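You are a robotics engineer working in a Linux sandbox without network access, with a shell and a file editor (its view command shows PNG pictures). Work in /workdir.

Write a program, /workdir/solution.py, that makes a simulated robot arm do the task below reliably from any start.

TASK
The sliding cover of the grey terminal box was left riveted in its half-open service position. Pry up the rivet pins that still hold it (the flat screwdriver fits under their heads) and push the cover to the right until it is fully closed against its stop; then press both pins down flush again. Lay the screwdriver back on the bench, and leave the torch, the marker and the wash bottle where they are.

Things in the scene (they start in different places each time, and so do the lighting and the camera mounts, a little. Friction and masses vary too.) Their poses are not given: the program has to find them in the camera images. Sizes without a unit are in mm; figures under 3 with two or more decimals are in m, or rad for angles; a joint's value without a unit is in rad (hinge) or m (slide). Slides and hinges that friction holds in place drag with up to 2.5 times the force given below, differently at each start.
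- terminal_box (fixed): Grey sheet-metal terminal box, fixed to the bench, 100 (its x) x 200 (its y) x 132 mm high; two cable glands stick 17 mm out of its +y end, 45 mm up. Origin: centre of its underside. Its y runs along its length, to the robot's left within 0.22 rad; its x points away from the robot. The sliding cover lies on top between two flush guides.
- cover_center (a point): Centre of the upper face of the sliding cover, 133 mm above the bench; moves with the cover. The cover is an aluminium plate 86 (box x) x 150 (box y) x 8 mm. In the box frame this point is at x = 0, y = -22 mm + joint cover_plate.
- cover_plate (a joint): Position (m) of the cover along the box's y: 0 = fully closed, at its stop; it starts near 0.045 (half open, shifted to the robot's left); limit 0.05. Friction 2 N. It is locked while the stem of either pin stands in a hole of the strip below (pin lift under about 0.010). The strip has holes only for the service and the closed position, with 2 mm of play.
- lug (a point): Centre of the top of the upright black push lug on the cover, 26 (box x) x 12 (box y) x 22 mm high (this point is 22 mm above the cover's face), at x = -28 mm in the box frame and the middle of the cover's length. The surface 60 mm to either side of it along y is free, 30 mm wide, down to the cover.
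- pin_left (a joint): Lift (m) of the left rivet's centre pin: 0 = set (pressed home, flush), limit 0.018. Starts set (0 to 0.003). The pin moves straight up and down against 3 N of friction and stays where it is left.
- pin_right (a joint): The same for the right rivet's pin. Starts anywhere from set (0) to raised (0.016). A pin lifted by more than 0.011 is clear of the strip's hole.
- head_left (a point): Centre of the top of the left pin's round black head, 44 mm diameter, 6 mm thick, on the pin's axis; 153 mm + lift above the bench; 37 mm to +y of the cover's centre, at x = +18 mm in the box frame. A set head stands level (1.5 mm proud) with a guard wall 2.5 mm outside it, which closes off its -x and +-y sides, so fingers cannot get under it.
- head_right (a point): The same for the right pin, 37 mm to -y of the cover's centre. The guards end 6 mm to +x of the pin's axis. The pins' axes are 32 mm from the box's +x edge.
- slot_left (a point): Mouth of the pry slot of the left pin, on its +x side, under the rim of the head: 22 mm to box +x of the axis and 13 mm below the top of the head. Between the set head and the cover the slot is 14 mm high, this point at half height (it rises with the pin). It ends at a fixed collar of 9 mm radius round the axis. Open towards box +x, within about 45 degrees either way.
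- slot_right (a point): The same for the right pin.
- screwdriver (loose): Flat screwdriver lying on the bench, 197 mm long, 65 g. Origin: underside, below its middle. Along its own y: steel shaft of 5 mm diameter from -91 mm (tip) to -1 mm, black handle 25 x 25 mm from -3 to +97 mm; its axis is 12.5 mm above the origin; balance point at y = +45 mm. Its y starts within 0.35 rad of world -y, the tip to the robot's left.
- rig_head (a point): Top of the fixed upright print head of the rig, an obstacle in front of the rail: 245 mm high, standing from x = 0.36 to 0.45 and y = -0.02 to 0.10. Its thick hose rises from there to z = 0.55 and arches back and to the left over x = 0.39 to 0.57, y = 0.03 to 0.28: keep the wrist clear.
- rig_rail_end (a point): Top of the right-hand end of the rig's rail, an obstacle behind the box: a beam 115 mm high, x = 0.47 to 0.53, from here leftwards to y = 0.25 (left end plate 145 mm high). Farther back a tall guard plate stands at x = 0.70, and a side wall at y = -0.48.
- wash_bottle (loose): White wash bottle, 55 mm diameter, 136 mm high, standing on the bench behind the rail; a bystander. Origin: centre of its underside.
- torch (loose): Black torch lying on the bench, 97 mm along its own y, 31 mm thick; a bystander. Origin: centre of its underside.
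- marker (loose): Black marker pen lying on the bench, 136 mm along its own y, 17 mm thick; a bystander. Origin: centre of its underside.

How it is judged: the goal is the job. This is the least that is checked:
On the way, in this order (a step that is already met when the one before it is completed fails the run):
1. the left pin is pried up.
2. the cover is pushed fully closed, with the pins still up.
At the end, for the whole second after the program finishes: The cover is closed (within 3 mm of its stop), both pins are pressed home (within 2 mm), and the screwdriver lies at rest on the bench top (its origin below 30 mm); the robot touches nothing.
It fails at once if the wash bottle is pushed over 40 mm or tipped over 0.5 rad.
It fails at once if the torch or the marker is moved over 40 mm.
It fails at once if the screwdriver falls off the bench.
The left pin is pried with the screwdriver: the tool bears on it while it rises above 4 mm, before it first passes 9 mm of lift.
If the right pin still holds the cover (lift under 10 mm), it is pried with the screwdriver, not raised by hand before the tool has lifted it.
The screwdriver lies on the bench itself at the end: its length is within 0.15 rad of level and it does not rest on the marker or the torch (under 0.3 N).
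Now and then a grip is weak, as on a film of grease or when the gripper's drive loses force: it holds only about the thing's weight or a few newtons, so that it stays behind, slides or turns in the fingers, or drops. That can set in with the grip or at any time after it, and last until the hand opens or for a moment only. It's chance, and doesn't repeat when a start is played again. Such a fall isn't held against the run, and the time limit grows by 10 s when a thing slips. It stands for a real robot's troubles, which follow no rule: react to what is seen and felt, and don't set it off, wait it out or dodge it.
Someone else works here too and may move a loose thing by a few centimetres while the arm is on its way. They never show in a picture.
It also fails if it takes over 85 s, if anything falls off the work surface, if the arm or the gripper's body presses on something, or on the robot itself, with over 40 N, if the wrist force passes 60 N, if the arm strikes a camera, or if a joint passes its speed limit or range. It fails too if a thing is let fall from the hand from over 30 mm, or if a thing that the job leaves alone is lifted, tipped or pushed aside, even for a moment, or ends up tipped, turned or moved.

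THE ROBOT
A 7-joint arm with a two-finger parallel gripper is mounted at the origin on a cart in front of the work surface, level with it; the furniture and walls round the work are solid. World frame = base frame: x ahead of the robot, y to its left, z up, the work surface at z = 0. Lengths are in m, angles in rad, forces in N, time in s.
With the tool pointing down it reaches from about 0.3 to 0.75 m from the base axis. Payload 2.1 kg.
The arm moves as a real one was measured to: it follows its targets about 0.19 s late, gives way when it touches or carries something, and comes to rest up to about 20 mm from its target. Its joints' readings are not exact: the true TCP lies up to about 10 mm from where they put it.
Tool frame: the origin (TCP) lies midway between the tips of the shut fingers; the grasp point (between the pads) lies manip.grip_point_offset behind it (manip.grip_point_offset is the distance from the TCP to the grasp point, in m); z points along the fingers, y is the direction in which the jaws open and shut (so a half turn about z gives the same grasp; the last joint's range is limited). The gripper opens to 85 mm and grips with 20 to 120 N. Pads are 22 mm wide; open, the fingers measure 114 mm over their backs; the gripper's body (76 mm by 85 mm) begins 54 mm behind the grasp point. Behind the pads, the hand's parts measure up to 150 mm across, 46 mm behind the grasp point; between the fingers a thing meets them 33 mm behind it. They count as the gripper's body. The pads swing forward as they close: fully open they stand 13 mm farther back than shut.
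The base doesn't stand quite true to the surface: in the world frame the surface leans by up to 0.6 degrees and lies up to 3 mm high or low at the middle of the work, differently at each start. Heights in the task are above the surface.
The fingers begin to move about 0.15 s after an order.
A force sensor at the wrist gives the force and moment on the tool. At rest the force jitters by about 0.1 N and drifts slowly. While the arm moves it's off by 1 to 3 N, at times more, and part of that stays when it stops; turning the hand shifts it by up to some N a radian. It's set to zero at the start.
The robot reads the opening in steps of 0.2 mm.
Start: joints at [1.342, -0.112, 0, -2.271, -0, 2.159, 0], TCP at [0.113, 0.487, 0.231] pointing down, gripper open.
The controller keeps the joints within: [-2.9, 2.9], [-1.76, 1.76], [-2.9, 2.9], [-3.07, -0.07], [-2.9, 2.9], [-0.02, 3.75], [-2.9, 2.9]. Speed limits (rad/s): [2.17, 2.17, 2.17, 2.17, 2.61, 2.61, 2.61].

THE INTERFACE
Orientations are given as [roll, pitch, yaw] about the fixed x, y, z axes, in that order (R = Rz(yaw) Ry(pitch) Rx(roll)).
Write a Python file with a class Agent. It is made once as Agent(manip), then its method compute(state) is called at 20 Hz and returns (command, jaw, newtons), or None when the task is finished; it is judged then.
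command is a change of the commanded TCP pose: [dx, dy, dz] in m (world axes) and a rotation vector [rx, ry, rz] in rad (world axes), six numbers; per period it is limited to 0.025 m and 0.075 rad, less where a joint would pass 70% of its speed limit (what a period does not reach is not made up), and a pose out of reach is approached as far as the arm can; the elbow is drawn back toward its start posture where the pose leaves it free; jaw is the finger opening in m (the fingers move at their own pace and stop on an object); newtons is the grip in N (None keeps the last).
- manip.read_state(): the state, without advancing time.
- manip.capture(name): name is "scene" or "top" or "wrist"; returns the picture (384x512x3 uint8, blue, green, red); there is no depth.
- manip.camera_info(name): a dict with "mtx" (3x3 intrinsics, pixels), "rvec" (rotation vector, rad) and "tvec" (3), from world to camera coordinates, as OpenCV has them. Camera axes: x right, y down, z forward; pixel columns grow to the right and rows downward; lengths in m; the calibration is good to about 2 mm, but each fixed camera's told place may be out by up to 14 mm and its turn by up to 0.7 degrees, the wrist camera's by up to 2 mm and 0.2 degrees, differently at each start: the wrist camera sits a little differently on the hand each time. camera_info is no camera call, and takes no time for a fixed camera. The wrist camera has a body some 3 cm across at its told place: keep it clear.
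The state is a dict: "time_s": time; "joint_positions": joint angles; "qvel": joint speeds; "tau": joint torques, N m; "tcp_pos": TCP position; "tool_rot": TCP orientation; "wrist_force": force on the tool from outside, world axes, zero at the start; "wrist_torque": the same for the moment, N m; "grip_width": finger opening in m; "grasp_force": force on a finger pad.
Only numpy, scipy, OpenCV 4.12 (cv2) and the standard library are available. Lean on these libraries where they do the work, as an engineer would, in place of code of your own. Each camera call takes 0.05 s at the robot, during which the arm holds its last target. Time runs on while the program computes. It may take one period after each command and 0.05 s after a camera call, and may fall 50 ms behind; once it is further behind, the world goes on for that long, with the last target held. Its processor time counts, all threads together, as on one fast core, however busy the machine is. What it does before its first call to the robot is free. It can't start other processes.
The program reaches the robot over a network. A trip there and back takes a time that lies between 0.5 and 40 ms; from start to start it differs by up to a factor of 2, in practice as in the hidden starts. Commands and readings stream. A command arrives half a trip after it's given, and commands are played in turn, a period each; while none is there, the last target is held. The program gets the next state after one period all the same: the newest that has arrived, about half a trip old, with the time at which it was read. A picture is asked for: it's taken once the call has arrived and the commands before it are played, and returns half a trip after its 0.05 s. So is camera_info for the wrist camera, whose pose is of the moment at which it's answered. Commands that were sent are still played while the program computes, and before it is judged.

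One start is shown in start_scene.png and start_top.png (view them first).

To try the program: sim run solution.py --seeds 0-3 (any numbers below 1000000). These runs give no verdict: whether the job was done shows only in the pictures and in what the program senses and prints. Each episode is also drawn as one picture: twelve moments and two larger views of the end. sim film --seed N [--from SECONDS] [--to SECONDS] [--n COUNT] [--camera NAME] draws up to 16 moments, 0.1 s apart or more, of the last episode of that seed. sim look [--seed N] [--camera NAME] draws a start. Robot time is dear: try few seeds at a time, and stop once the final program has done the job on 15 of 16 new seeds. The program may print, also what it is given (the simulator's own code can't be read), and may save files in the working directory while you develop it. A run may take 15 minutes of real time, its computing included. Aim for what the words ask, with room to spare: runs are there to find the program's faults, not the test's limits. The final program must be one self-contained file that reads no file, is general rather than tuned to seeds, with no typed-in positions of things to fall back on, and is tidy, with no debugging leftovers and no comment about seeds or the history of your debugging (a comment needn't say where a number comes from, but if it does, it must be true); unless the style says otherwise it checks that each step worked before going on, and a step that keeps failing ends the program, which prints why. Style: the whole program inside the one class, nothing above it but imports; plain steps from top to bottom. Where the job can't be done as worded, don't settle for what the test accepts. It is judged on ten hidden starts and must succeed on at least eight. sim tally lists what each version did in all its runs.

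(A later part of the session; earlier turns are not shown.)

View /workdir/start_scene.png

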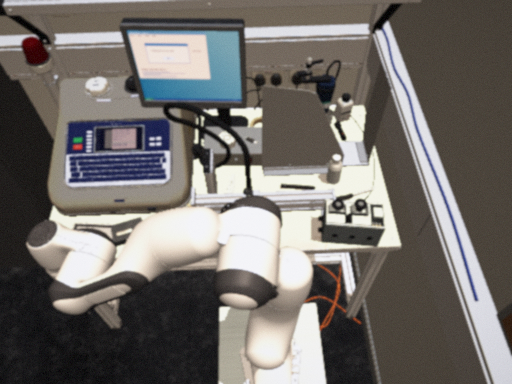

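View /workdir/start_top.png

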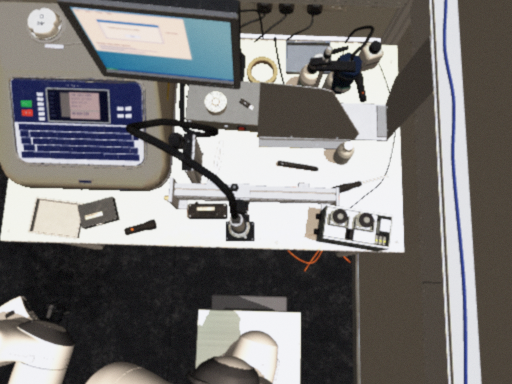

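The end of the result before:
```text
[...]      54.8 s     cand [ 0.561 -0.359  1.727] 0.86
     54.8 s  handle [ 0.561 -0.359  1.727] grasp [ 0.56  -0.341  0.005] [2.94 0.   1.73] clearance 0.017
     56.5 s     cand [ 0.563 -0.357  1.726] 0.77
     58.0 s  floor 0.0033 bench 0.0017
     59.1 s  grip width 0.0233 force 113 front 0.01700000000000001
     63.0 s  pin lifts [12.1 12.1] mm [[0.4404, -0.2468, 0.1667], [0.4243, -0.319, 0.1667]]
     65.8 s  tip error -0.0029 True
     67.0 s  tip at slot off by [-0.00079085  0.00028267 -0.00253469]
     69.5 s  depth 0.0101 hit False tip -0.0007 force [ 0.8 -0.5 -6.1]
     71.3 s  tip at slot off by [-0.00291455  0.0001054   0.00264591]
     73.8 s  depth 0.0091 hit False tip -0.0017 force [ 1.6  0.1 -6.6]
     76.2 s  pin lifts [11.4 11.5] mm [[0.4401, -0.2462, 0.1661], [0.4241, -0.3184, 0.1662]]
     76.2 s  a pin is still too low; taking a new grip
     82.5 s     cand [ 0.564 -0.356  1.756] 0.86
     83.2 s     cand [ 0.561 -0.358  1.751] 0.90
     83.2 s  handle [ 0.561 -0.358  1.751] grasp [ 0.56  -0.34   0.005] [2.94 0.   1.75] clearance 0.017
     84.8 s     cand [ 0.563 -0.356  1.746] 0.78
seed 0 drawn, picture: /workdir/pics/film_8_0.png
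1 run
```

```bash
cd /workdir; cat > dev/show.py <<'E'
import pickle,glob,numpy as np,cv2,sys,os
from scipy.spatial.transform import Rotation as Rot
np.set_printoptions(precision=1,suppress=True,linewidth=200)
f=f'data/r_{sys.argv[1]}.pkl' if sys.argv[1]!='-' else max(glob.glob('data/r_*'),key=os.path.getmtime)
log,pics,said=pickle.load(open(f,'rb'))
ims=[]
for t,im,P,C in pics[:16]:
    im=im.copy();cv2.putText(im,f'{t:.1f}',(5,20),0,.7,255,2);ims.append(im)
while len(ims)%4: ims.append(ims[0]*0)
cv2.imwrite('z1.png',np.vstack([np.hstack(ims[i:i+4]) for i in range(0,len(ims),4)]))
if len(sys.argv)>2:
  for st,p,r,b in log[::int(sys.argv[4]) if len(sys.argv)>4 else 2]:
    if float(sys.argv[2])<st['time_s']<float(sys.argv[3]): print(f"{st['time_s']:.2f}",p*1000,(st['tcp_pos']-p)*1000,1000*(Rot.from_euler('xyz',st['tool_rot'])*Rot.from_rotvec(r).inv()).as_rotvec(),'F',st['wrist_force'],'T',st['wrist_torque']*10,f"{st['grip_width']*1000:.1f} {st['grasp_force']:.0f}",b*1000)
E
python3 dev/show.py - 17 29; sim film --seed 0 --from 19 --to 29 --n 12 --camera wrist
```

View /workdir/z1.png

```text
17.17 [ 486.1 -311.3  236. ] [ 0.5 -4.2  1.5] [ 4.4 -4.2  4.8] F [ 0.5 -0.9 -0.6] T [-0.   1.5 -0.1] 23.5 113 [ 2.4 -1.   5.4 -7.6 -9.7 -2.7]
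17.27 [ 495.2 -306.2  230.7] [-8.8 -9.1  6.7] [32.7  5.3  5.7] F [ 0.5 -0.9 -0.8] T [-0.1  1.4 -0.1] 23.5 113 [ 2.3 -0.9  5.4 -7.3 -9.4 -2.8]
17.37 [ 508.  -299.2  223.3] [-21.  -15.6  13.7] [69.9 18.1  5.2] F [ 0.1 -1.7 -0.7] T [-0.4  2.1 -0.1] 23.5 113 [ 2.3 -0.9  5.4 -7.3 -9.4 -2.8]
17.47 [ 522.2 -291.4  215.1] [-30.9 -22.3  20.2] [95.5 26.7  3.4] F [-0.1 -2.3 -0.8] T [-0.8  2.5 -0.2] 23.5 113 [ 2.3 -0.9  5.4 -7.3 -9.4 -2.8]
17.57 [ 536.  -283.9  207.1] [-35.6 -25.3  24. ] [103.8  30.3   1.5] F [-0.3 -0.3 -1.4] T [ 0.2  2.6 -0.2] 23.5 113 [ 2.3 -0.9  5.4 -7.3 -9.4 -2.8]
17.67 [ 547.2 -277.7  200.7] [-33.8 -23.2  23.5] [95.7 29.7  0.3] F [-0.5 -0.6 -0.4] T [ 1.5  2.3 -0.1] 23.5 113 [ 2.3 -0.9  5.4 -7.3 -9.4 -2.8]
17.77 [ 553.8 -274.1  196.9] [-25.8 -16.6  18.5] [72.3 24.2 -0.3] F [ 0.2 -0.6 -1.2] T [ 2.9  2.1 -0.1] 23.5 113 [ 2.3 -0.9  5.4 -7.3 -9.4 -2.8]
17.87 [ 554.7 -273.6  195.2] [-13.4  -7.1  11. ] [37.4 14.  -0.8] F [ 1.2  0.2 -1.2] T [4.2 1.8 0.1] 23.5 113 [ 2.3 -0.9  5.4 -7.3 -9.4 -2.8]
17.97 [ 554.7 -273.6  188.5] [-3.5  0.6 10.1] [11.9  5.9 -0.7] F [ 1.3  0.8 -0.8] T [5.3 1.6 0.3] 23.5 113 [ 2.3 -1.   5.4 -7.4 -9.6 -2.7]
18.07 [ 554.7 -273.6  180.3] [ 1.7  4.8 13.3] [5.5 1.4 4.6] F [ 1.1  1.2 -1.1] T [6.3 1.7 0.5] 23.5 113 [ 2.3 -1.   5.4 -7.4 -9.6 -2.7]
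18.17 [ 554.7 -273.6  176.4] [ 2.4  3.1 14.3] [ 1.2 -1.4  3.1] F [ 0.8 -0.7 -0.9] T [4.4 2.3 0. ] 23.5 113 [ 2.3 -1.   5.4 -7.4 -9.6 -2.7]
18.27 [ 554.7 -273.6  176.4] [1.7 0.5 9.9] [-2.2 -3.7  0.2] F [ 0.6 -1.1 -0.6] T [ 4.1  2.6 -0.1] 23.5 113 [ 2.3 -1.   5.3 -7.3 -9.4 -2.7]
18.37 [ 554.7 -273.6  176.4] [ 0.2 -0.3  4.4] [-1.2 -1.9 -0.4] F [ 0.  -1.4 -0.8] T [ 4.2  3.5 -0.3] 23.5 113 [ 2.2 -1.   5.  -7.1 -9.2 -2.7]
18.47 [ 554.7 -273.6  176.4] [-1.2  0.1  1.3] [ 0.9  3.2 -0.6] F [ 0.6 -0.9 -0.8] T [ 4.5  2.7 -0.1] 23.5 113 [ 2.3 -1.   4.9 -7.2 -9.4 -2.6]
18.57 [ 554.7 -273.6  174.9] [-0.7  0.1  2. ] [1.  1.9 0. ] F [ 0.4 -0.8 -0.4] T [ 4.3  2.6 -0.1] 23.5 113 [ 2.4 -1.   4.8 -7.3 -9.6 -2.6]
18.67 [ 554.7 -273.6  173.4] [0.3 0.  3.3] [ 0.4 -1.2  0.9] F [ 0.3 -0.7 -1. ] T [ 4.5  2.7 -0.1] 23.5 113 [ 2.4 -1.   4.8 -7.3 -9.5 -2.7]
18.77 [ 554.7 -273.6  171.9] [ 0.9 -0.   4.4] [ 0.3 -2.8  0.8] F [ 0.3 -0.7 -0.8] T [ 4.5  2.7 -0. ] 23.5 113 [ 2.3 -1.   4.8 -7.3 -9.3 -2.7]
18.87 [ 554.7 -273.6  170.4] [ 1.1 -0.1  4.9] [ 0.6 -3.2  0.4] F [ 0.6 -0.9 -0.7] T [ 4.3  2.6 -0. ] 23.5 113 [ 2.2 -1.   4.7 -7.4 -9.1 -2.8]
18.97 [ 554.7 -273.6  168.9] [ 0.9 -0.3  5. ] [ 0.9 -2.8  0.1] F [ 0.7 -1.  -0.8] T [ 4.3  2.5 -0.1] 23.5 113 [ 2.1 -1.   4.6 -7.5 -8.9 -2.8]
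19.07 [ 554.7 -273.6  167.4] [ 0.7 -0.5  4.7] [ 0.5 -2.7 -0.3] F [ 0.4 -1.1 -0.8] T [ 4.3  2.7 -0.1] 23.5 113 [ 2.1 -1.   4.5 -7.5 -8.6 -2.8]
19.17 [ 554.7 -273.6  165.9] [ 0.5 -0.6  4.4] [ 0.  -2.6 -0.6] F [ 0.4 -0.6 -0.6] T [ 4.6  2.7 -0. ] 23.5 113 [ 2.  -0.9  4.5 -7.5 -8.4 -2.7]
19.27 [ 554.7 -273.6  164.4] [ 0.4 -0.3  4.1] [ 0.2 -2.1 -0.5] F [ 0.2 -0.7 -0.9] T [4.5 2.7 0. ] 23.5 113 [ 2.  -0.9  4.4 -7.5 -8.3 -2.7]
19.37 [ 554.7 -273.6  162.9] [ 0.5 -0.1  4.1] [ 0.6 -1.5  0.2] F [-0.  -1.1 -1.3] T [ 4.3  2.9 -0.1] 23.5 113 [ 2.  -0.9  4.4 -7.6 -8.1 -2.7]
19.47 [ 554.7 -273.6  161.4] [ 0.7 -0.1  4.2] [ 0.8 -1.3  0.6] F [ 0.4 -0.7 -0.7] T [ 4.5  2.5 -0.1] 23.5 113 [ 1.9 -0.9  4.4 -7.6 -8.  -2.7]
19.57 [ 554.7 -273.6  159.9] [ 0.7 -0.3  4.5] [ 0.5 -1.4  0.8] F [ 0.9 -0.6  0.5] T [ 4.1  3.5 -0. ] 23.5 113 [ 1.9 -0.9  4.3 -7.7 -7.9 -2.8]
19.67 [ 554.7 -273.6  158.4] [ 0.7 -0.6  5.4] [-0.5 -1.8  0.4] F [ 0.6 -0.2  1.3] T [ 4.4  3.9 -0.1] 23.5 114 [ 1.8 -0.8  4.2 -7.7 -7.8 -2.8]
19.77 [ 556.7 -274.   166.5] [-1.2 -0.3 -3. ] [-1.5 -2.5  0.2] F [ 0.7 -0.6  1.9] T [ 3.7  4.4 -0. ] 23.5 114 [ 1.8 -0.8  4.2 -7.6 -7.6 -2.8]
19.87 [ 558.6 -274.5  169.4] [-3.1  0.2 -6. ] [-2.  -2.9  0.6] F [ 0.1 -0.8  1.9] T [3.4 5.2 0.1] 23.5 114 [ 1.7 -0.7  4.2 -7.4 -7.4 -2.9]
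19.97 [ 563.2 -275.5  169.4] [-7.  1. -5.] [-2.7 -3.7  0.6] F [-0.1 -0.7  0.4] T [ 4.7  4.6 -0.3] 23.5 113 [ 1.6 -0.7  4.2 -7.2 -7.1 -2.9]
20.07 [ 571.6 -277.4  169.4] [-13.9   2.5  -3. ] [-4.  -5.2  0.7] F [ 0.7 -0.5 -0.9] T [ 4.6  2.7 -0.1] 23.5 113 [ 1.6 -0.6  4.3 -7.1 -6.9 -3. ]
20.17 [ 576.2 -278.4  169.4] [-16.5   3.4  -1. ] [-5.  -6.1  1.1] F [ 0.  -1.  -0.6] T [ 4.6  3.3 -0.1] 23.5 113 [ 1.6 -0.6  4.3 -7.1 -6.9 -3. ]
20.27 [ 576.2 -278.4  165. ] [-12.1   3.2   5.3] [-5.2 -6.7  1. ] F [ 0.2 -1.1 -0.7] T [ 4.7  3.2 -0.1] 23.5 113 [ 1.7 -0.7  4.2 -6.9 -6.6 -3. ]
20.37 [ 576.2 -278.4  155.9] [-6.2  2.4 15.1] [-5.2 -8.1  0.7] F [ 0.4 -1.4  0.1] T [4.5 2.5 0. ] 23.5 113 [ 1.8 -0.7  4.2 -6.7 -6.4 -3. ]
20.47 [ 576.2 -278.4  148.4] [-2.3  1.  20.8] [-5.6 -8.4  1.1] F [ 1.2 -0.8  0. ] T [4.5 1.8 0.2] 23.5 113 [ 1.8 -0.7  4.2 -6.7 -6.4 -3. ]
20.57 [ 576.2 -278.4  147.2] [-1.6  0.  16.1] [-4.6 -4.8  0.7] F [ 0.5 -0.7 -0.2] T [ 4.3  2.6 -0. ] 23.5 113 [ 1.8 -0.7  4.2 -6.7 -6.4 -3. ]
20.67 [ 576.2 -278.4  147.2] [-1.4 -0.3  7.8] [-2.2 -1.5  1.6] F [ 1.  -0.9 -1.1] T [4.1 1.8 0.1] 23.5 113 [ 2.  -0.7  3.9 -6.4 -6.1 -3.1]
20.77 [ 576.2 -278.4  147.2] [-3.2  0.5  0.3] [2.1 9.2 1.7] F [-0.  -0.6 -1.7] T [ 4.7  2.7 -0. ] 23.5 113 [ 2.2 -0.7  3.8 -6.5 -6.7 -3.3]
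20.87 [ 574.7 -278.1  147.2] [-1.5  0.4 -3. ] [ 3.2 10.9  2.3] F [ 0.3 -0.9 -1.2] T [ 4.7  2.8 -0.1] 23.5 113 [ 2.4 -0.8  4.  -6.8 -7.6 -3.4]
20.97 [ 571.8 -277.4  147.2] [ 3.4 -0.7 -3.1] [1.  3.9 1.6] F [ 0.7 -0.9 -1.1] T [ 4.5  2.4 -0. ] 23.5 113 [ 2.5 -0.8  4.3 -6.9 -8.  -3.6]
21.07 [ 568.9 -276.8  147.2] [ 7.1 -1.9 -2.6] [-0.8  0.7  1.1] F [ 0.6 -0.9 -0.5] T [4.5 2.5 0. ] 23.5 113 [ 2.6 -0.8  4.5 -6.9 -8.1 -3.7]
21.17 [ 566.  -276.1  147.2] [ 9.6 -3.  -2.5] [-1.6 -0.2  0.5] F [ 0.7 -0.8 -0.4] T [4.3 2.3 0. ] 23.5 113 [ 2.4 -0.7  4.7 -6.7 -8.1 -3.7]
21.27 [ 563.  -275.5  147.2] [10.6 -3.5 -2.8] [-1.   1.2 -0.4] F [ 0.8 -0.8 -0.6] T [ 4.5  2.5 -0.1] 23.5 113 [ 2.2 -0.6  4.9 -6.6 -8.2 -3.7]
21.37 [ 560.1 -274.8  147.2] [11.2 -3.6 -2.7] [-0.6  0.8 -0.7] F [ 0.5 -0.7 -0.3] T [ 4.5  2.4 -0.1] 23.5 113 [ 1.9 -0.4  5.1 -6.6 -8.3 -3.7]
21.47 [ 557.2 -274.2  147.2] [11.5 -3.7 -2.5] [-0.2 -0.4 -1.1] F [ 0.4 -0.9 -1.1] T [4.5 2.7 0. ] 23.5 113 [ 1.7 -0.3  5.3 -6.6 -8.3 -3.6]
21.57 [ 554.2 -273.5  147.2] [11.3 -3.7 -2.3] [ 0.2 -1.  -1.9] F [ 0.7 -0.6 -1.3] T [ 4.4  2.6 -0.1] 23.5 113 [ 1.5 -0.1  5.5 -6.6 -8.2 -3.5]
21.67 [ 553.8 -273.4  147.2] [ 8.4 -3.1 -1.9] [ 0.6 -1.2 -2.6] F [ 0.6 -0.5 -1.2] T [ 4.4  2.6 -0.1] 23.5 113 [ 1.2  0.   5.7 -6.6 -8.1 -3.3]
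21.77 [ 553.8 -273.4  147.2] [ 5.1 -2.1 -1.6] [ 1.  -0.6 -2.7] F [ 0.8 -0.3 -0.4] T [ 4.4  2.5 -0. ] 23.5 113 [ 1.   0.2  5.8 -6.7 -8.  -3. ]
21.87 [ 553.8 -273.4  147.2] [ 2.4 -0.7 -1.2] [ 2.   1.  -2.6] F [ 0.3 -0.9 -0.2] T [ 4.5  2.9 -0.1] 23.5 113 [ 0.8  0.3  5.9 -6.8 -8.1 -2.8]
21.97 [ 553.8 -273.4  149.2] [ 1.   0.4 -2.5] [ 2.4  1.2 -1.8] F [ 0.  -0.4 -0.7] T [ 4.7  2.8 -0.1] 23.5 113 [ 0.7  0.3  6.  -7.  -8.2 -2.7]
22.07 [ 553.8 -273.4  151.2] [ 0.6  0.8 -4. ] [ 2.2  0.7 -1.4] F [ 1.3 -0.9 -0.7] T [4.  0.3 0.4] 23.5 113 [ 0.6  0.2  6.  -7.2 -8.2 -2.5]
22.17 [ 553.8 -273.4  153.2] [ 0.8  0.8 -5.1] [ 1.7 -0.6 -1.4] F [ 0.4 -0.8 -0.9] T [ 4.4  2.7 -0.1] 23.5 113 [ 0.6  0.1  6.  -7.3 -8.2 -2.4]
22.27 [ 553.8 -273.4  155.2] [ 1.1  0.6 -5.9] [ 1.  -2.4 -1.5] F [ 0.3 -0.6 -0.8] T [ 4.5  2.8 -0.1] 23.5 113 [ 0.5  0.1  6.  -7.4 -8.1 -2.3]
22.37 [ 553.8 -273.4  157.2] [ 1.6  0.3 -6.3] [ 0.1 -4.9 -1.6] F [ 0.4 -0.1 -0.7] T [ 4.6  2.8 -0. ] 23.5 113 [ 0.4  0.   6.1 -7.5 -7.7 -2.2]
22.47 [ 553.8 -273.4  159.2] [ 1.8  0.2 -6.4] [-0.9 -6.9 -1.8] F [ 0.4 -0.6 -0.9] T [ 4.6  2.6 -0. ] 23.5 113 [ 0.2  0.   6.2 -7.4 -7.2 -2.1]
22.57 [ 553.8 -273.4  161.2] [ 1.6  0.1 -6.4] [-1.5 -7.4 -2.4] F [ 0.8 -0.7 -1.9] T [ 5.8  1.  -0.3] 23.5 113 [ 0.1  0.   6.3 -7.3 -6.6 -1.9]
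22.67 [ 553.8 -273.4  163.2] [ 1.5  0.1 -7.4] [-1.8 -7.5 -2.5] F [ 0.9 -0.6 -3.5] T [ 6.7 -0.8 -0.2] 23.3 113 [-0.1  0.   6.5 -7.2 -6.  -1.7]
22.77 [ 553.8 -273.4  165.2] [ 1.6  0.3 -9.2] [-1.9 -7.3 -2.3] F [ 1.3 -0.7 -3.8] T [ 6.  -1.4  0.1] 23.3 113 [-0.2 -0.   6.8 -7.  -5.4 -1.5]
22.87 [ 553.8 -273.4  167.2] [  1.5   0.4 -10.8] [-1.8 -7.3 -2.5] F [ 1.8  0.  -4.5] T [ 6.9 -2.7  0.1] 23.3 113 [-0.3 -0.   7.  -6.9 -4.8 -1.3]
22.97 [ 553.8 -273.4  169.2] [  1.4   0.6 -12. ] [-1.1 -7.3 -3.6] F [ 1.5 -0.8 -5.4] T [ 6.9 -3.8  0.1] 23.3 113 [-0.4 -0.1  7.2 -6.8 -4.3 -1. ]
23.07 [ 553.8 -273.4  171.2] [  1.4   0.8 -13.3] [-0.2 -7.  -4.9] F [ 1.5 -0.9 -6.1] T [ 7.2 -4.8  0.2] 23.3 113 [-0.5 -0.1  7.5 -6.7 -3.7 -0.7]
23.17 [ 553.8 -273.4  173.2] [  1.3   0.9 -14.6] [ 0.4 -6.5 -6. ] F [ 1.7 -0.6 -7.1] T [ 7.1 -5.2  0.3] 23.3 113 [-0.6 -0.2  7.7 -6.8 -3.2 -0.2]
23.27 [ 553.8 -273.4  175.2] [  1.3   0.7 -15.4] [ 0.7 -5.8 -7.1] F [ 1.4 -0.4 -7. ] T [ 7.5 -5.1  0.2] 23.3 113 [-0.7 -0.3  8.  -6.8 -2.7  0.3]
23.37 [ 553.8 -273.4  175.9] [  1.3   0.7 -14.4] [ 1.  -5.  -7.5] F [ 1.7 -0.2 -6.7] T [ 7.6 -5.1  0.1] 23.3 113 [-0.8 -0.3  8.2 -6.9 -2.3  0.9]
23.47 [ 553.8 -273.4  175.9] [  1.3   0.7 -12.2] [ 1.1 -4.4 -7.4] F [ 1.6 -0.5 -6.8] T [ 7.8 -5.3  0.1] 23.3 113 [-0.9 -0.4  8.4 -7.  -1.9  1.5]
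23.57 [ 553.8 -273.4  175.9] [  1.3   0.6 -10. ] [ 0.7 -4.3 -7.1] F [ 2.2 -0.6 -6.8] T [ 7.9 -5.6  0.1] 23.3 113 [-1.  -0.4  8.7 -7.  -1.6  2.1]
23.67 [ 554.3 -273.5  172.1] [ 0.8  0.8 -4.8] [ 0.1 -4.8 -6.6] F [ 1.5 -0.6 -6.7] T [ 7.9 -5.7  0.1] 23.3 113 [-1.1 -0.5  8.9 -7.1 -1.2  2.6]
23.77 [ 555.2 -273.7  165. ] [-0.2  1.   2.8] [-0.1 -5.  -6. ] F [ 1.7 -0.4 -6.5] T [ 8.1 -5.6  0. ] 23.3 113 [-1.2 -0.5  9.2 -7.  -0.8  3.1]
23.87 [ 555.7 -273.8  161.2] [-0.7  1.2  6.4] [-0.1 -4.7 -5.8] F [ 2.3 -0.8 -6. ] T [ 6.8 -7.   0.5] 23.3 113 [-1.2 -0.5  9.2 -7.  -0.8  3.1]
23.97 [ 560.2 -274.8  161.2] [-5.2  2.2  5.1] [ 0.5 -3.3 -4.7] F [ 1.3 -1.2 -4.5] T [ 4.5 -2.7  0.7] 23.3 114 [-1.3 -0.6  9.4 -7.1 -0.5  3.6]
24.07 [ 569.3 -276.9  161.2] [-14.8   4.5   3.4] [ 1.3 -0.5 -3.1] F [ 1.3 -1.  -2.9] T [ 4.3 -0.5  0.3] 23.3 114 [-1.3 -0.7  9.4 -7.1 -0.4  3.7]
24.17 [ 576.9 -278.6  161.2] [-22.    6.    2.8] [ 1.4  0.4 -2. ] F [-0.1 -0.6 -1.9] T [ 5.3  3.  -0.3] 23.3 114 [-1.3 -0.7  9.4 -7.1 -0.4  3.7]
24.27 [ 578.  -279.5  161.1] [-19.6   5.8   3.3] [-0.  -0.3 -1.5] F [-0.1 -0.8 -1.9] T [ 5.1  3.  -0.3] 23.3 114 [-1.3 -0.7  9.4 -7.1 -0.4  3.7]
24.37 [ 576.8 -284.2  160.5] [-12.2   8.6   4.7] [-2.4 -0.9 -0.7] F [ 0.1 -0.8 -1.2] T [ 4.9  2.2 -0.2] 23.3 114 [-1.  -0.9  9.1 -7.  -0.4  3.8]
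24.47 [ 574.7 -292.4  159.5] [-3.6 14.5  6. ] [-5.3 -5.   0.9] F [ 0.4 -0.9 -0.4] T [4.5 2.1 0.1] 23.3 114 [-0.9 -0.9  9.  -6.8 -0.2  3.8]
24.57 [ 572.  -303.   158.2] [ 2.4 22.1  6.8] [-6.4 -6.3  2.6] F [ 1.2  0.2 -0.2] T [5.2 2.1 0.2] 23.3 114 [-0.9 -0.9  9.  -6.8 -0.2  3.8]
24.67 [ 569.1 -314.7  156.7] [ 5.3 28.8  7.2] [-6.7 -4.6  3.5] F [ 0.3  0.3 -0.7] T [5.4 2.5 0.2] 23.3 114 [-0.9 -0.9  9.  -6.8 -0.2  3.8]
24.77 [ 566.1 -326.5  155.3] [ 5.8 32.3  7.6] [-6.  -1.5  3.5] F [ 0.3 -0.3 -1. ] T [5.3 2.4 0.1] 23.3 114 [-0.9 -0.9  9.  -6.8 -0.2  3.8]
24.87 [ 563.4 -337.1  154. ] [ 4.6 31.7  8. ] [-4.9  2.   2.6] F [ 0.3 -0.2 -0.9] T [4.9 2.6 0.1] 23.3 114 [-0.9 -0.9  9.  -6.8 -0.2  3.8]
24.97 [ 561.3 -345.3  152.9] [ 2.4 27.3  8. ] [-4.1  4.6  1.4] F [ 0.2 -0.8 -0.6] T [ 4.4  2.6 -0.1] 23.3 114 [-0.9 -0.9  9.  -6.8 -0.2  3.8]
25.07 [ 560.1 -350.   152.4] [-0.1 19.8  7.4] [-3.7  5.3  0.4] F [ 0.8 -0.9 -1. ] T [ 4.1  2.7 -0.1] 23.3 114 [-0.9 -0.9  9.  -6.8 -0.2  3.8]
25.17 [ 560.  -350.6  152.3] [-2.9 10.   6.1] [-3.5  5.6 -0.3] F [ 0.3 -1.5 -0.7] T [ 3.9  2.8 -0.2] 23.3 114 [-0.8 -1.   8.9 -6.7 -0.5  3.8]
25.27 [ 560.  -350.6  152.3] [-4.6  2.8  4.7] [-2.8  5.6 -0.6] F [ 0.3 -2.1 -0.9] T [ 3.5  2.9 -0.2] 23.3 114 [-0.5 -1.   8.6 -6.4 -0.9  3.8]
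25.37 [ 560.  -350.6  152.3] [-4.7 -0.1  3.7] [-2.   5.2 -2. ] F [ 0.3 -1.4 -0.7] T [ 3.8  2.8 -0.2] 23.3 114 [-0.3 -1.   8.4 -6.3 -1.4  4. ]
25.47 [ 558.5 -350.3  152.3] [-2.6 -0.7  3.2] [-2.2  4.8 -2. ] F [ 0.8 -0.7 -0.7] T [ 4.6  2.4 -0.1] 23.3 114 [-0.1 -1.   8.2 -6.1 -1.7  4.1]
25.57 [ 555.6 -349.6  152.3] [ 0.7 -1.5  3. ] [-2.4  4.3 -1.8] F [ 0.5 -1.  -0.7] T [ 4.3  2.5 -0.1] 23.3 114 [ 0.2 -1.   7.9 -5.9 -2.1  4.3]
25.67 [ 552.7 -349.   152.3] [ 3.8 -2.2  3. ] [-2.6  3.9 -1.7] F [ 0.6 -1.  -0.4] T [ 4.3  2.5 -0.1] 23.3 114 [ 0.4 -0.9  7.7 -5.7 -2.4  4.4]
25.77 [ 549.7 -348.3  152.3] [ 6.6 -2.7  2.6] [-2.5  3.4 -1.4] F [ 0.5 -0.8  0.2] T [ 4.3  2.4 -0. ] 23.3 114 [ 0.5 -0.8  7.5 -5.5 -2.7  4.5]
25.87 [ 546.8 -347.7  152.3] [ 8.7 -2.6  1.3] [-1.9  3.3 -0.8] F [ 0.5 -0.8 -0.6] T [4.4 2.5 0. ] 23.3 114 [ 0.5 -0.8  7.3 -5.3 -3.   4.6]
25.97 [ 543.9 -347.   152.3] [10.  -2.3  0.2] [-0.9  3.3 -0.4] F [ 0.7 -1.  -0.3] T [ 4.4  2.4 -0.1] 23.3 114 [ 0.3 -0.7  7.3 -5.2 -3.2  4.6]
26.07 [ 541.  -346.4  152.3] [10.5 -2.1 -0.4] [-0.3  3.1 -0.8] F [ 0.6 -0.8 -0.3] T [4.6 2.4 0. ] 23.3 114 [ 0.  -0.7  7.3 -5.2 -3.5  4.7]
26.17 [ 538.  -345.7  152.3] [10.5 -2.3 -0.4] [ 0.1  2.6 -2.1] F [ 0.6 -0.9 -1.1] T [ 4.5  2.5 -0. ] 23.3 114 [-0.2 -0.6  7.3 -5.2 -3.7  4.8]
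26.27 [ 537.5 -345.6  152.3] [ 7.7 -2.  -0.1] [ 0.4  2.2 -2.6] F [ 0.4 -0.8 -1.1] T [ 4.4  2.6 -0. ] 23.3 114 [-0.4 -0.5  7.4 -5.2 -3.9  5. ]
26.37 [ 537.5 -345.6  152.3] [ 4.5 -1.3  0.2] [ 0.9  1.8 -2.5] F [ 0.3 -1.4 -0.7] T [ 4.2  2.8 -0.1] 23.3 114 [-0.7 -0.5  7.4 -5.3 -4.1  5.2]
26.47 [ 537.5 -345.6  152.3] [ 2.  -0.2  0.5] [ 1.8  1.5 -2.8] F [ 0.6 -1.1 -0.7] T [ 4.4  2.9 -0.1] 23.3 114 [-0.8 -0.4  7.3 -5.4 -4.2  5.5]
26.57 [ 537.5 -345.6  154.3] [ 0.6  0.7 -1.1] [ 2.2  1.  -2.7] F [ 0.2 -1.  -0.7] T [ 4.4  2.9 -0.1] 23.3 114 [-0.9 -0.5  7.3 -5.6 -4.3  5.7]
26.67 [ 537.5 -345.6  156.3] [ 0.1  1.1 -2.8] [ 2.4  0.7 -2.6] F [ 1.  -1.  -1.3] T [3.7 0.7 0.4] 23.3 114 [-0.9 -0.5  7.2 -5.8 -4.3  5.9]
26.77 [ 537.5 -345.6  158.3] [ 0.3  1.  -4.1] [ 1.8 -0.2 -1.9] F [ 0.6 -1.1 -1. ] T [ 4.4  2.7 -0.1] 23.3 114 [-0.9 -0.6  7.1 -5.9 -4.3  6.1]
26.87 [ 537.5 -345.6  160.3] [ 0.5  0.8 -5.1] [ 1.1 -1.5 -1.1] F [ 0.  -0.9 -0.9] T [ 4.5  2.8 -0.1] 23.3 114 [-1.  -0.7  7.1 -6.  -4.2  6.2]
26.97 [ 537.5 -345.6  162.3] [ 0.9  0.7 -5.6] [ 0.  -3.5 -0.5] F [ 0.2 -0.8 -0.8] T [4.6 2.7 0. ] 23.3 114 [-1.  -0.8  7.1 -6.1 -4.   6.2]
27.07 [ 537.5 -345.6  164.3] [ 1.   0.5 -5.8] [-0.8 -4.6  0. ] F [ 0.9 -0.8 -1.2] T [ 4.4  2.7 -0.1] 23.3 114 [-1.1 -0.8  7.2 -6.  -3.7  6.2]
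27.17 [ 537.5 -345.6  166.3] [ 0.6  0.6 -5.8] [-1.2 -4.5  0.5] F [ 0.5 -0.6 -0.7] T [ 4.6  2.7 -0. ] 23.3 114 [-1.2 -0.8  7.2 -5.9 -3.3  6.2]
27.27 [ 537.5 -345.6  168.3] [ 0.2  0.6 -5.7] [-1.5 -4.2  0.6] F [ 1.2 -0.6 -2.1] T [ 5.5  0.9 -0.1] 23.3 114 [-1.2 -0.9  7.3 -5.8 -3.   6.1]
27.37 [ 537.5 -345.6  170.3] [ 0.1  0.6 -6.6] [-1.7 -4.4  0.3] F [ 1.4 -0.5 -3.7] T [ 6.5 -1.3 -0.1] 23.3 114 [-1.2 -0.9  7.4 -5.7 -2.6  6.1]
27.47 [ 537.5 -345.6  172.3] [ 0.   0.6 -8.5] [-1.7 -4.2  0.3] F [ 1.5 -0.4 -3.8] T [ 6.6 -1.8 -0.1] 23.3 114 [-1.2 -1.   7.6 -5.5 -2.3  6.1]
27.57 [ 537.5 -345.6  174.3] [  0.    0.7 -10.2] [-1.4 -3.2  0.1] F [ 1.4 -0.2 -4.2] T [ 7.4 -2.1 -0.2] 23.3 114 [-1.2 -1.   7.9 -5.4 -2.   6.1]
27.67 [ 537.5 -345.6  175.9] [  0.    0.9 -11.3] [-0.8 -1.7  0.2] F [ 1.1 -0.1 -5.5] T [ 7.6 -2.9 -0.2] 23.3 113 [-1.2 -1.1  8.1 -5.3 -1.8  6.1]
27.77 [ 537.5 -345.6  175.9] [  0.    1.2 -10.7] [-0.3 -0.4  0.2] F [ 1.2 -0.3 -6.5] T [ 7.9 -3.7 -0.2] 23.3 113 [-1.2 -1.2  8.3 -5.3 -1.8  6. ]
27.87 [ 537.5 -345.6  175.9] [ -0.    1.4 -10.2] [ 0.3  0.4 -0.3] F [ 1.1 -0.2 -7.1] T [ 8.4 -4.5 -0.2] 23.3 113 [-1.2 -1.3  8.6 -5.3 -1.8  6.1]
27.97 [ 537.7 -345.6  174.8] [-0.2  1.5 -9. ] [ 0.6  0.6 -0.6] F [ 1.1 -0.3 -7.3] T [ 8.2 -4.7 -0.1] 23.3 113 [-1.2 -1.4  8.8 -5.4 -1.8  6.1]
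28.07 [ 538.5 -345.8  168.4] [-1.   1.6 -2.5] [ 0.7  0.5 -0.7] F [ 1.2 -0.2 -7.3] T [ 8.3 -4.7 -0.1] 23.3 113 [-1.2 -1.5  9.1 -5.4 -1.9  6.2]
28.17 [ 539.4 -346.   162. ] [-1.8  1.8  3.8] [ 0.7  0.5 -0.8] F [ 1.3  0.  -7.2] T [ 8.5 -4.8 -0.1] 23.3 113 [-1.2 -1.6  9.2 -5.4 -1.9  6.2]
28.27 [ 540.7 -346.3  160.9] [-3.2  2.2  4.3] [ 0.9  0.9 -0.6] F [ 1.2 -0.7 -5.6] T [ 6.2 -4.2  0.4] 23.3 113 [-1.2 -1.6  9.3 -5.5 -1.9  6.2]
28.37 [ 548.3 -348.   160.9] [-11.1   3.6   2.5] [ 1.7  2.3 -1. ] F [ 1.4 -0.9 -3.5] T [ 4.8 -1.7  0.5] 23.3 114 [-1.1 -1.8  9.5 -5.6 -2.1  6.3]
28.47 [ 557.5 -350.1  160.9] [-20.4   5.5   1.8] [ 2.1  3.2 -1.3] F [-0.1 -0.7 -2.9] T [ 5.3  2.6 -0.3] 23.3 114 [-1.1 -1.8  9.5 -5.6 -2.1  6.3]
28.57 [ 561.9 -351.1  160.9] [-22.4   6.1   1.8] [1.2 2.  0.1] F [-0.2 -0.9 -2.7] T [ 5.3  2.9 -0.3] 23.3 114 [-1.1 -1.8  9.5 -5.6 -2.1  6.3]
28.67 [ 561.9 -351.1  165. ] [-16.7   4.9  -1.5] [-0.6  0.8  2.6] F [ 0.  -0.4 -2.3] T [ 5.4  2.4 -0.2] 23.3 114 [-1.  -1.9  9.4 -5.6 -2.1  6.2]
28.77 [ 561.9 -351.1  175.3] [ -9.9   3.  -11.1] [-2.7 -0.1  4.8] F [ 0.6 -0.9 -0.8] T [4.7 2.2 0. ] 23.3 114 [-0.8 -2.   9.2 -5.5 -2.1  6. ]
28.87 [ 561.9 -351.1  188.8] [ -5.1   0.9 -23.1] [-4.5 -0.1  5.1] F [ 0.4 -0.9 -1.1] T [4.5 2.3 0. ] 23.3 114 [-0.8 -2.   9.2 -5.5 -2.1  6. ]
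28.97 [ 561.9 -351.1  202.2] [ -3.   -0.5 -31.7] [-5.4  1.8  3.8] F [ 0.7 -0.3 -1.1] T [ 4.8  2.9 -0.1] 23.3 114 [-0.8 -2.   9.2 -5.5 -2.1  6. ]
picture: /workdir/pics/part_0_0.png
```

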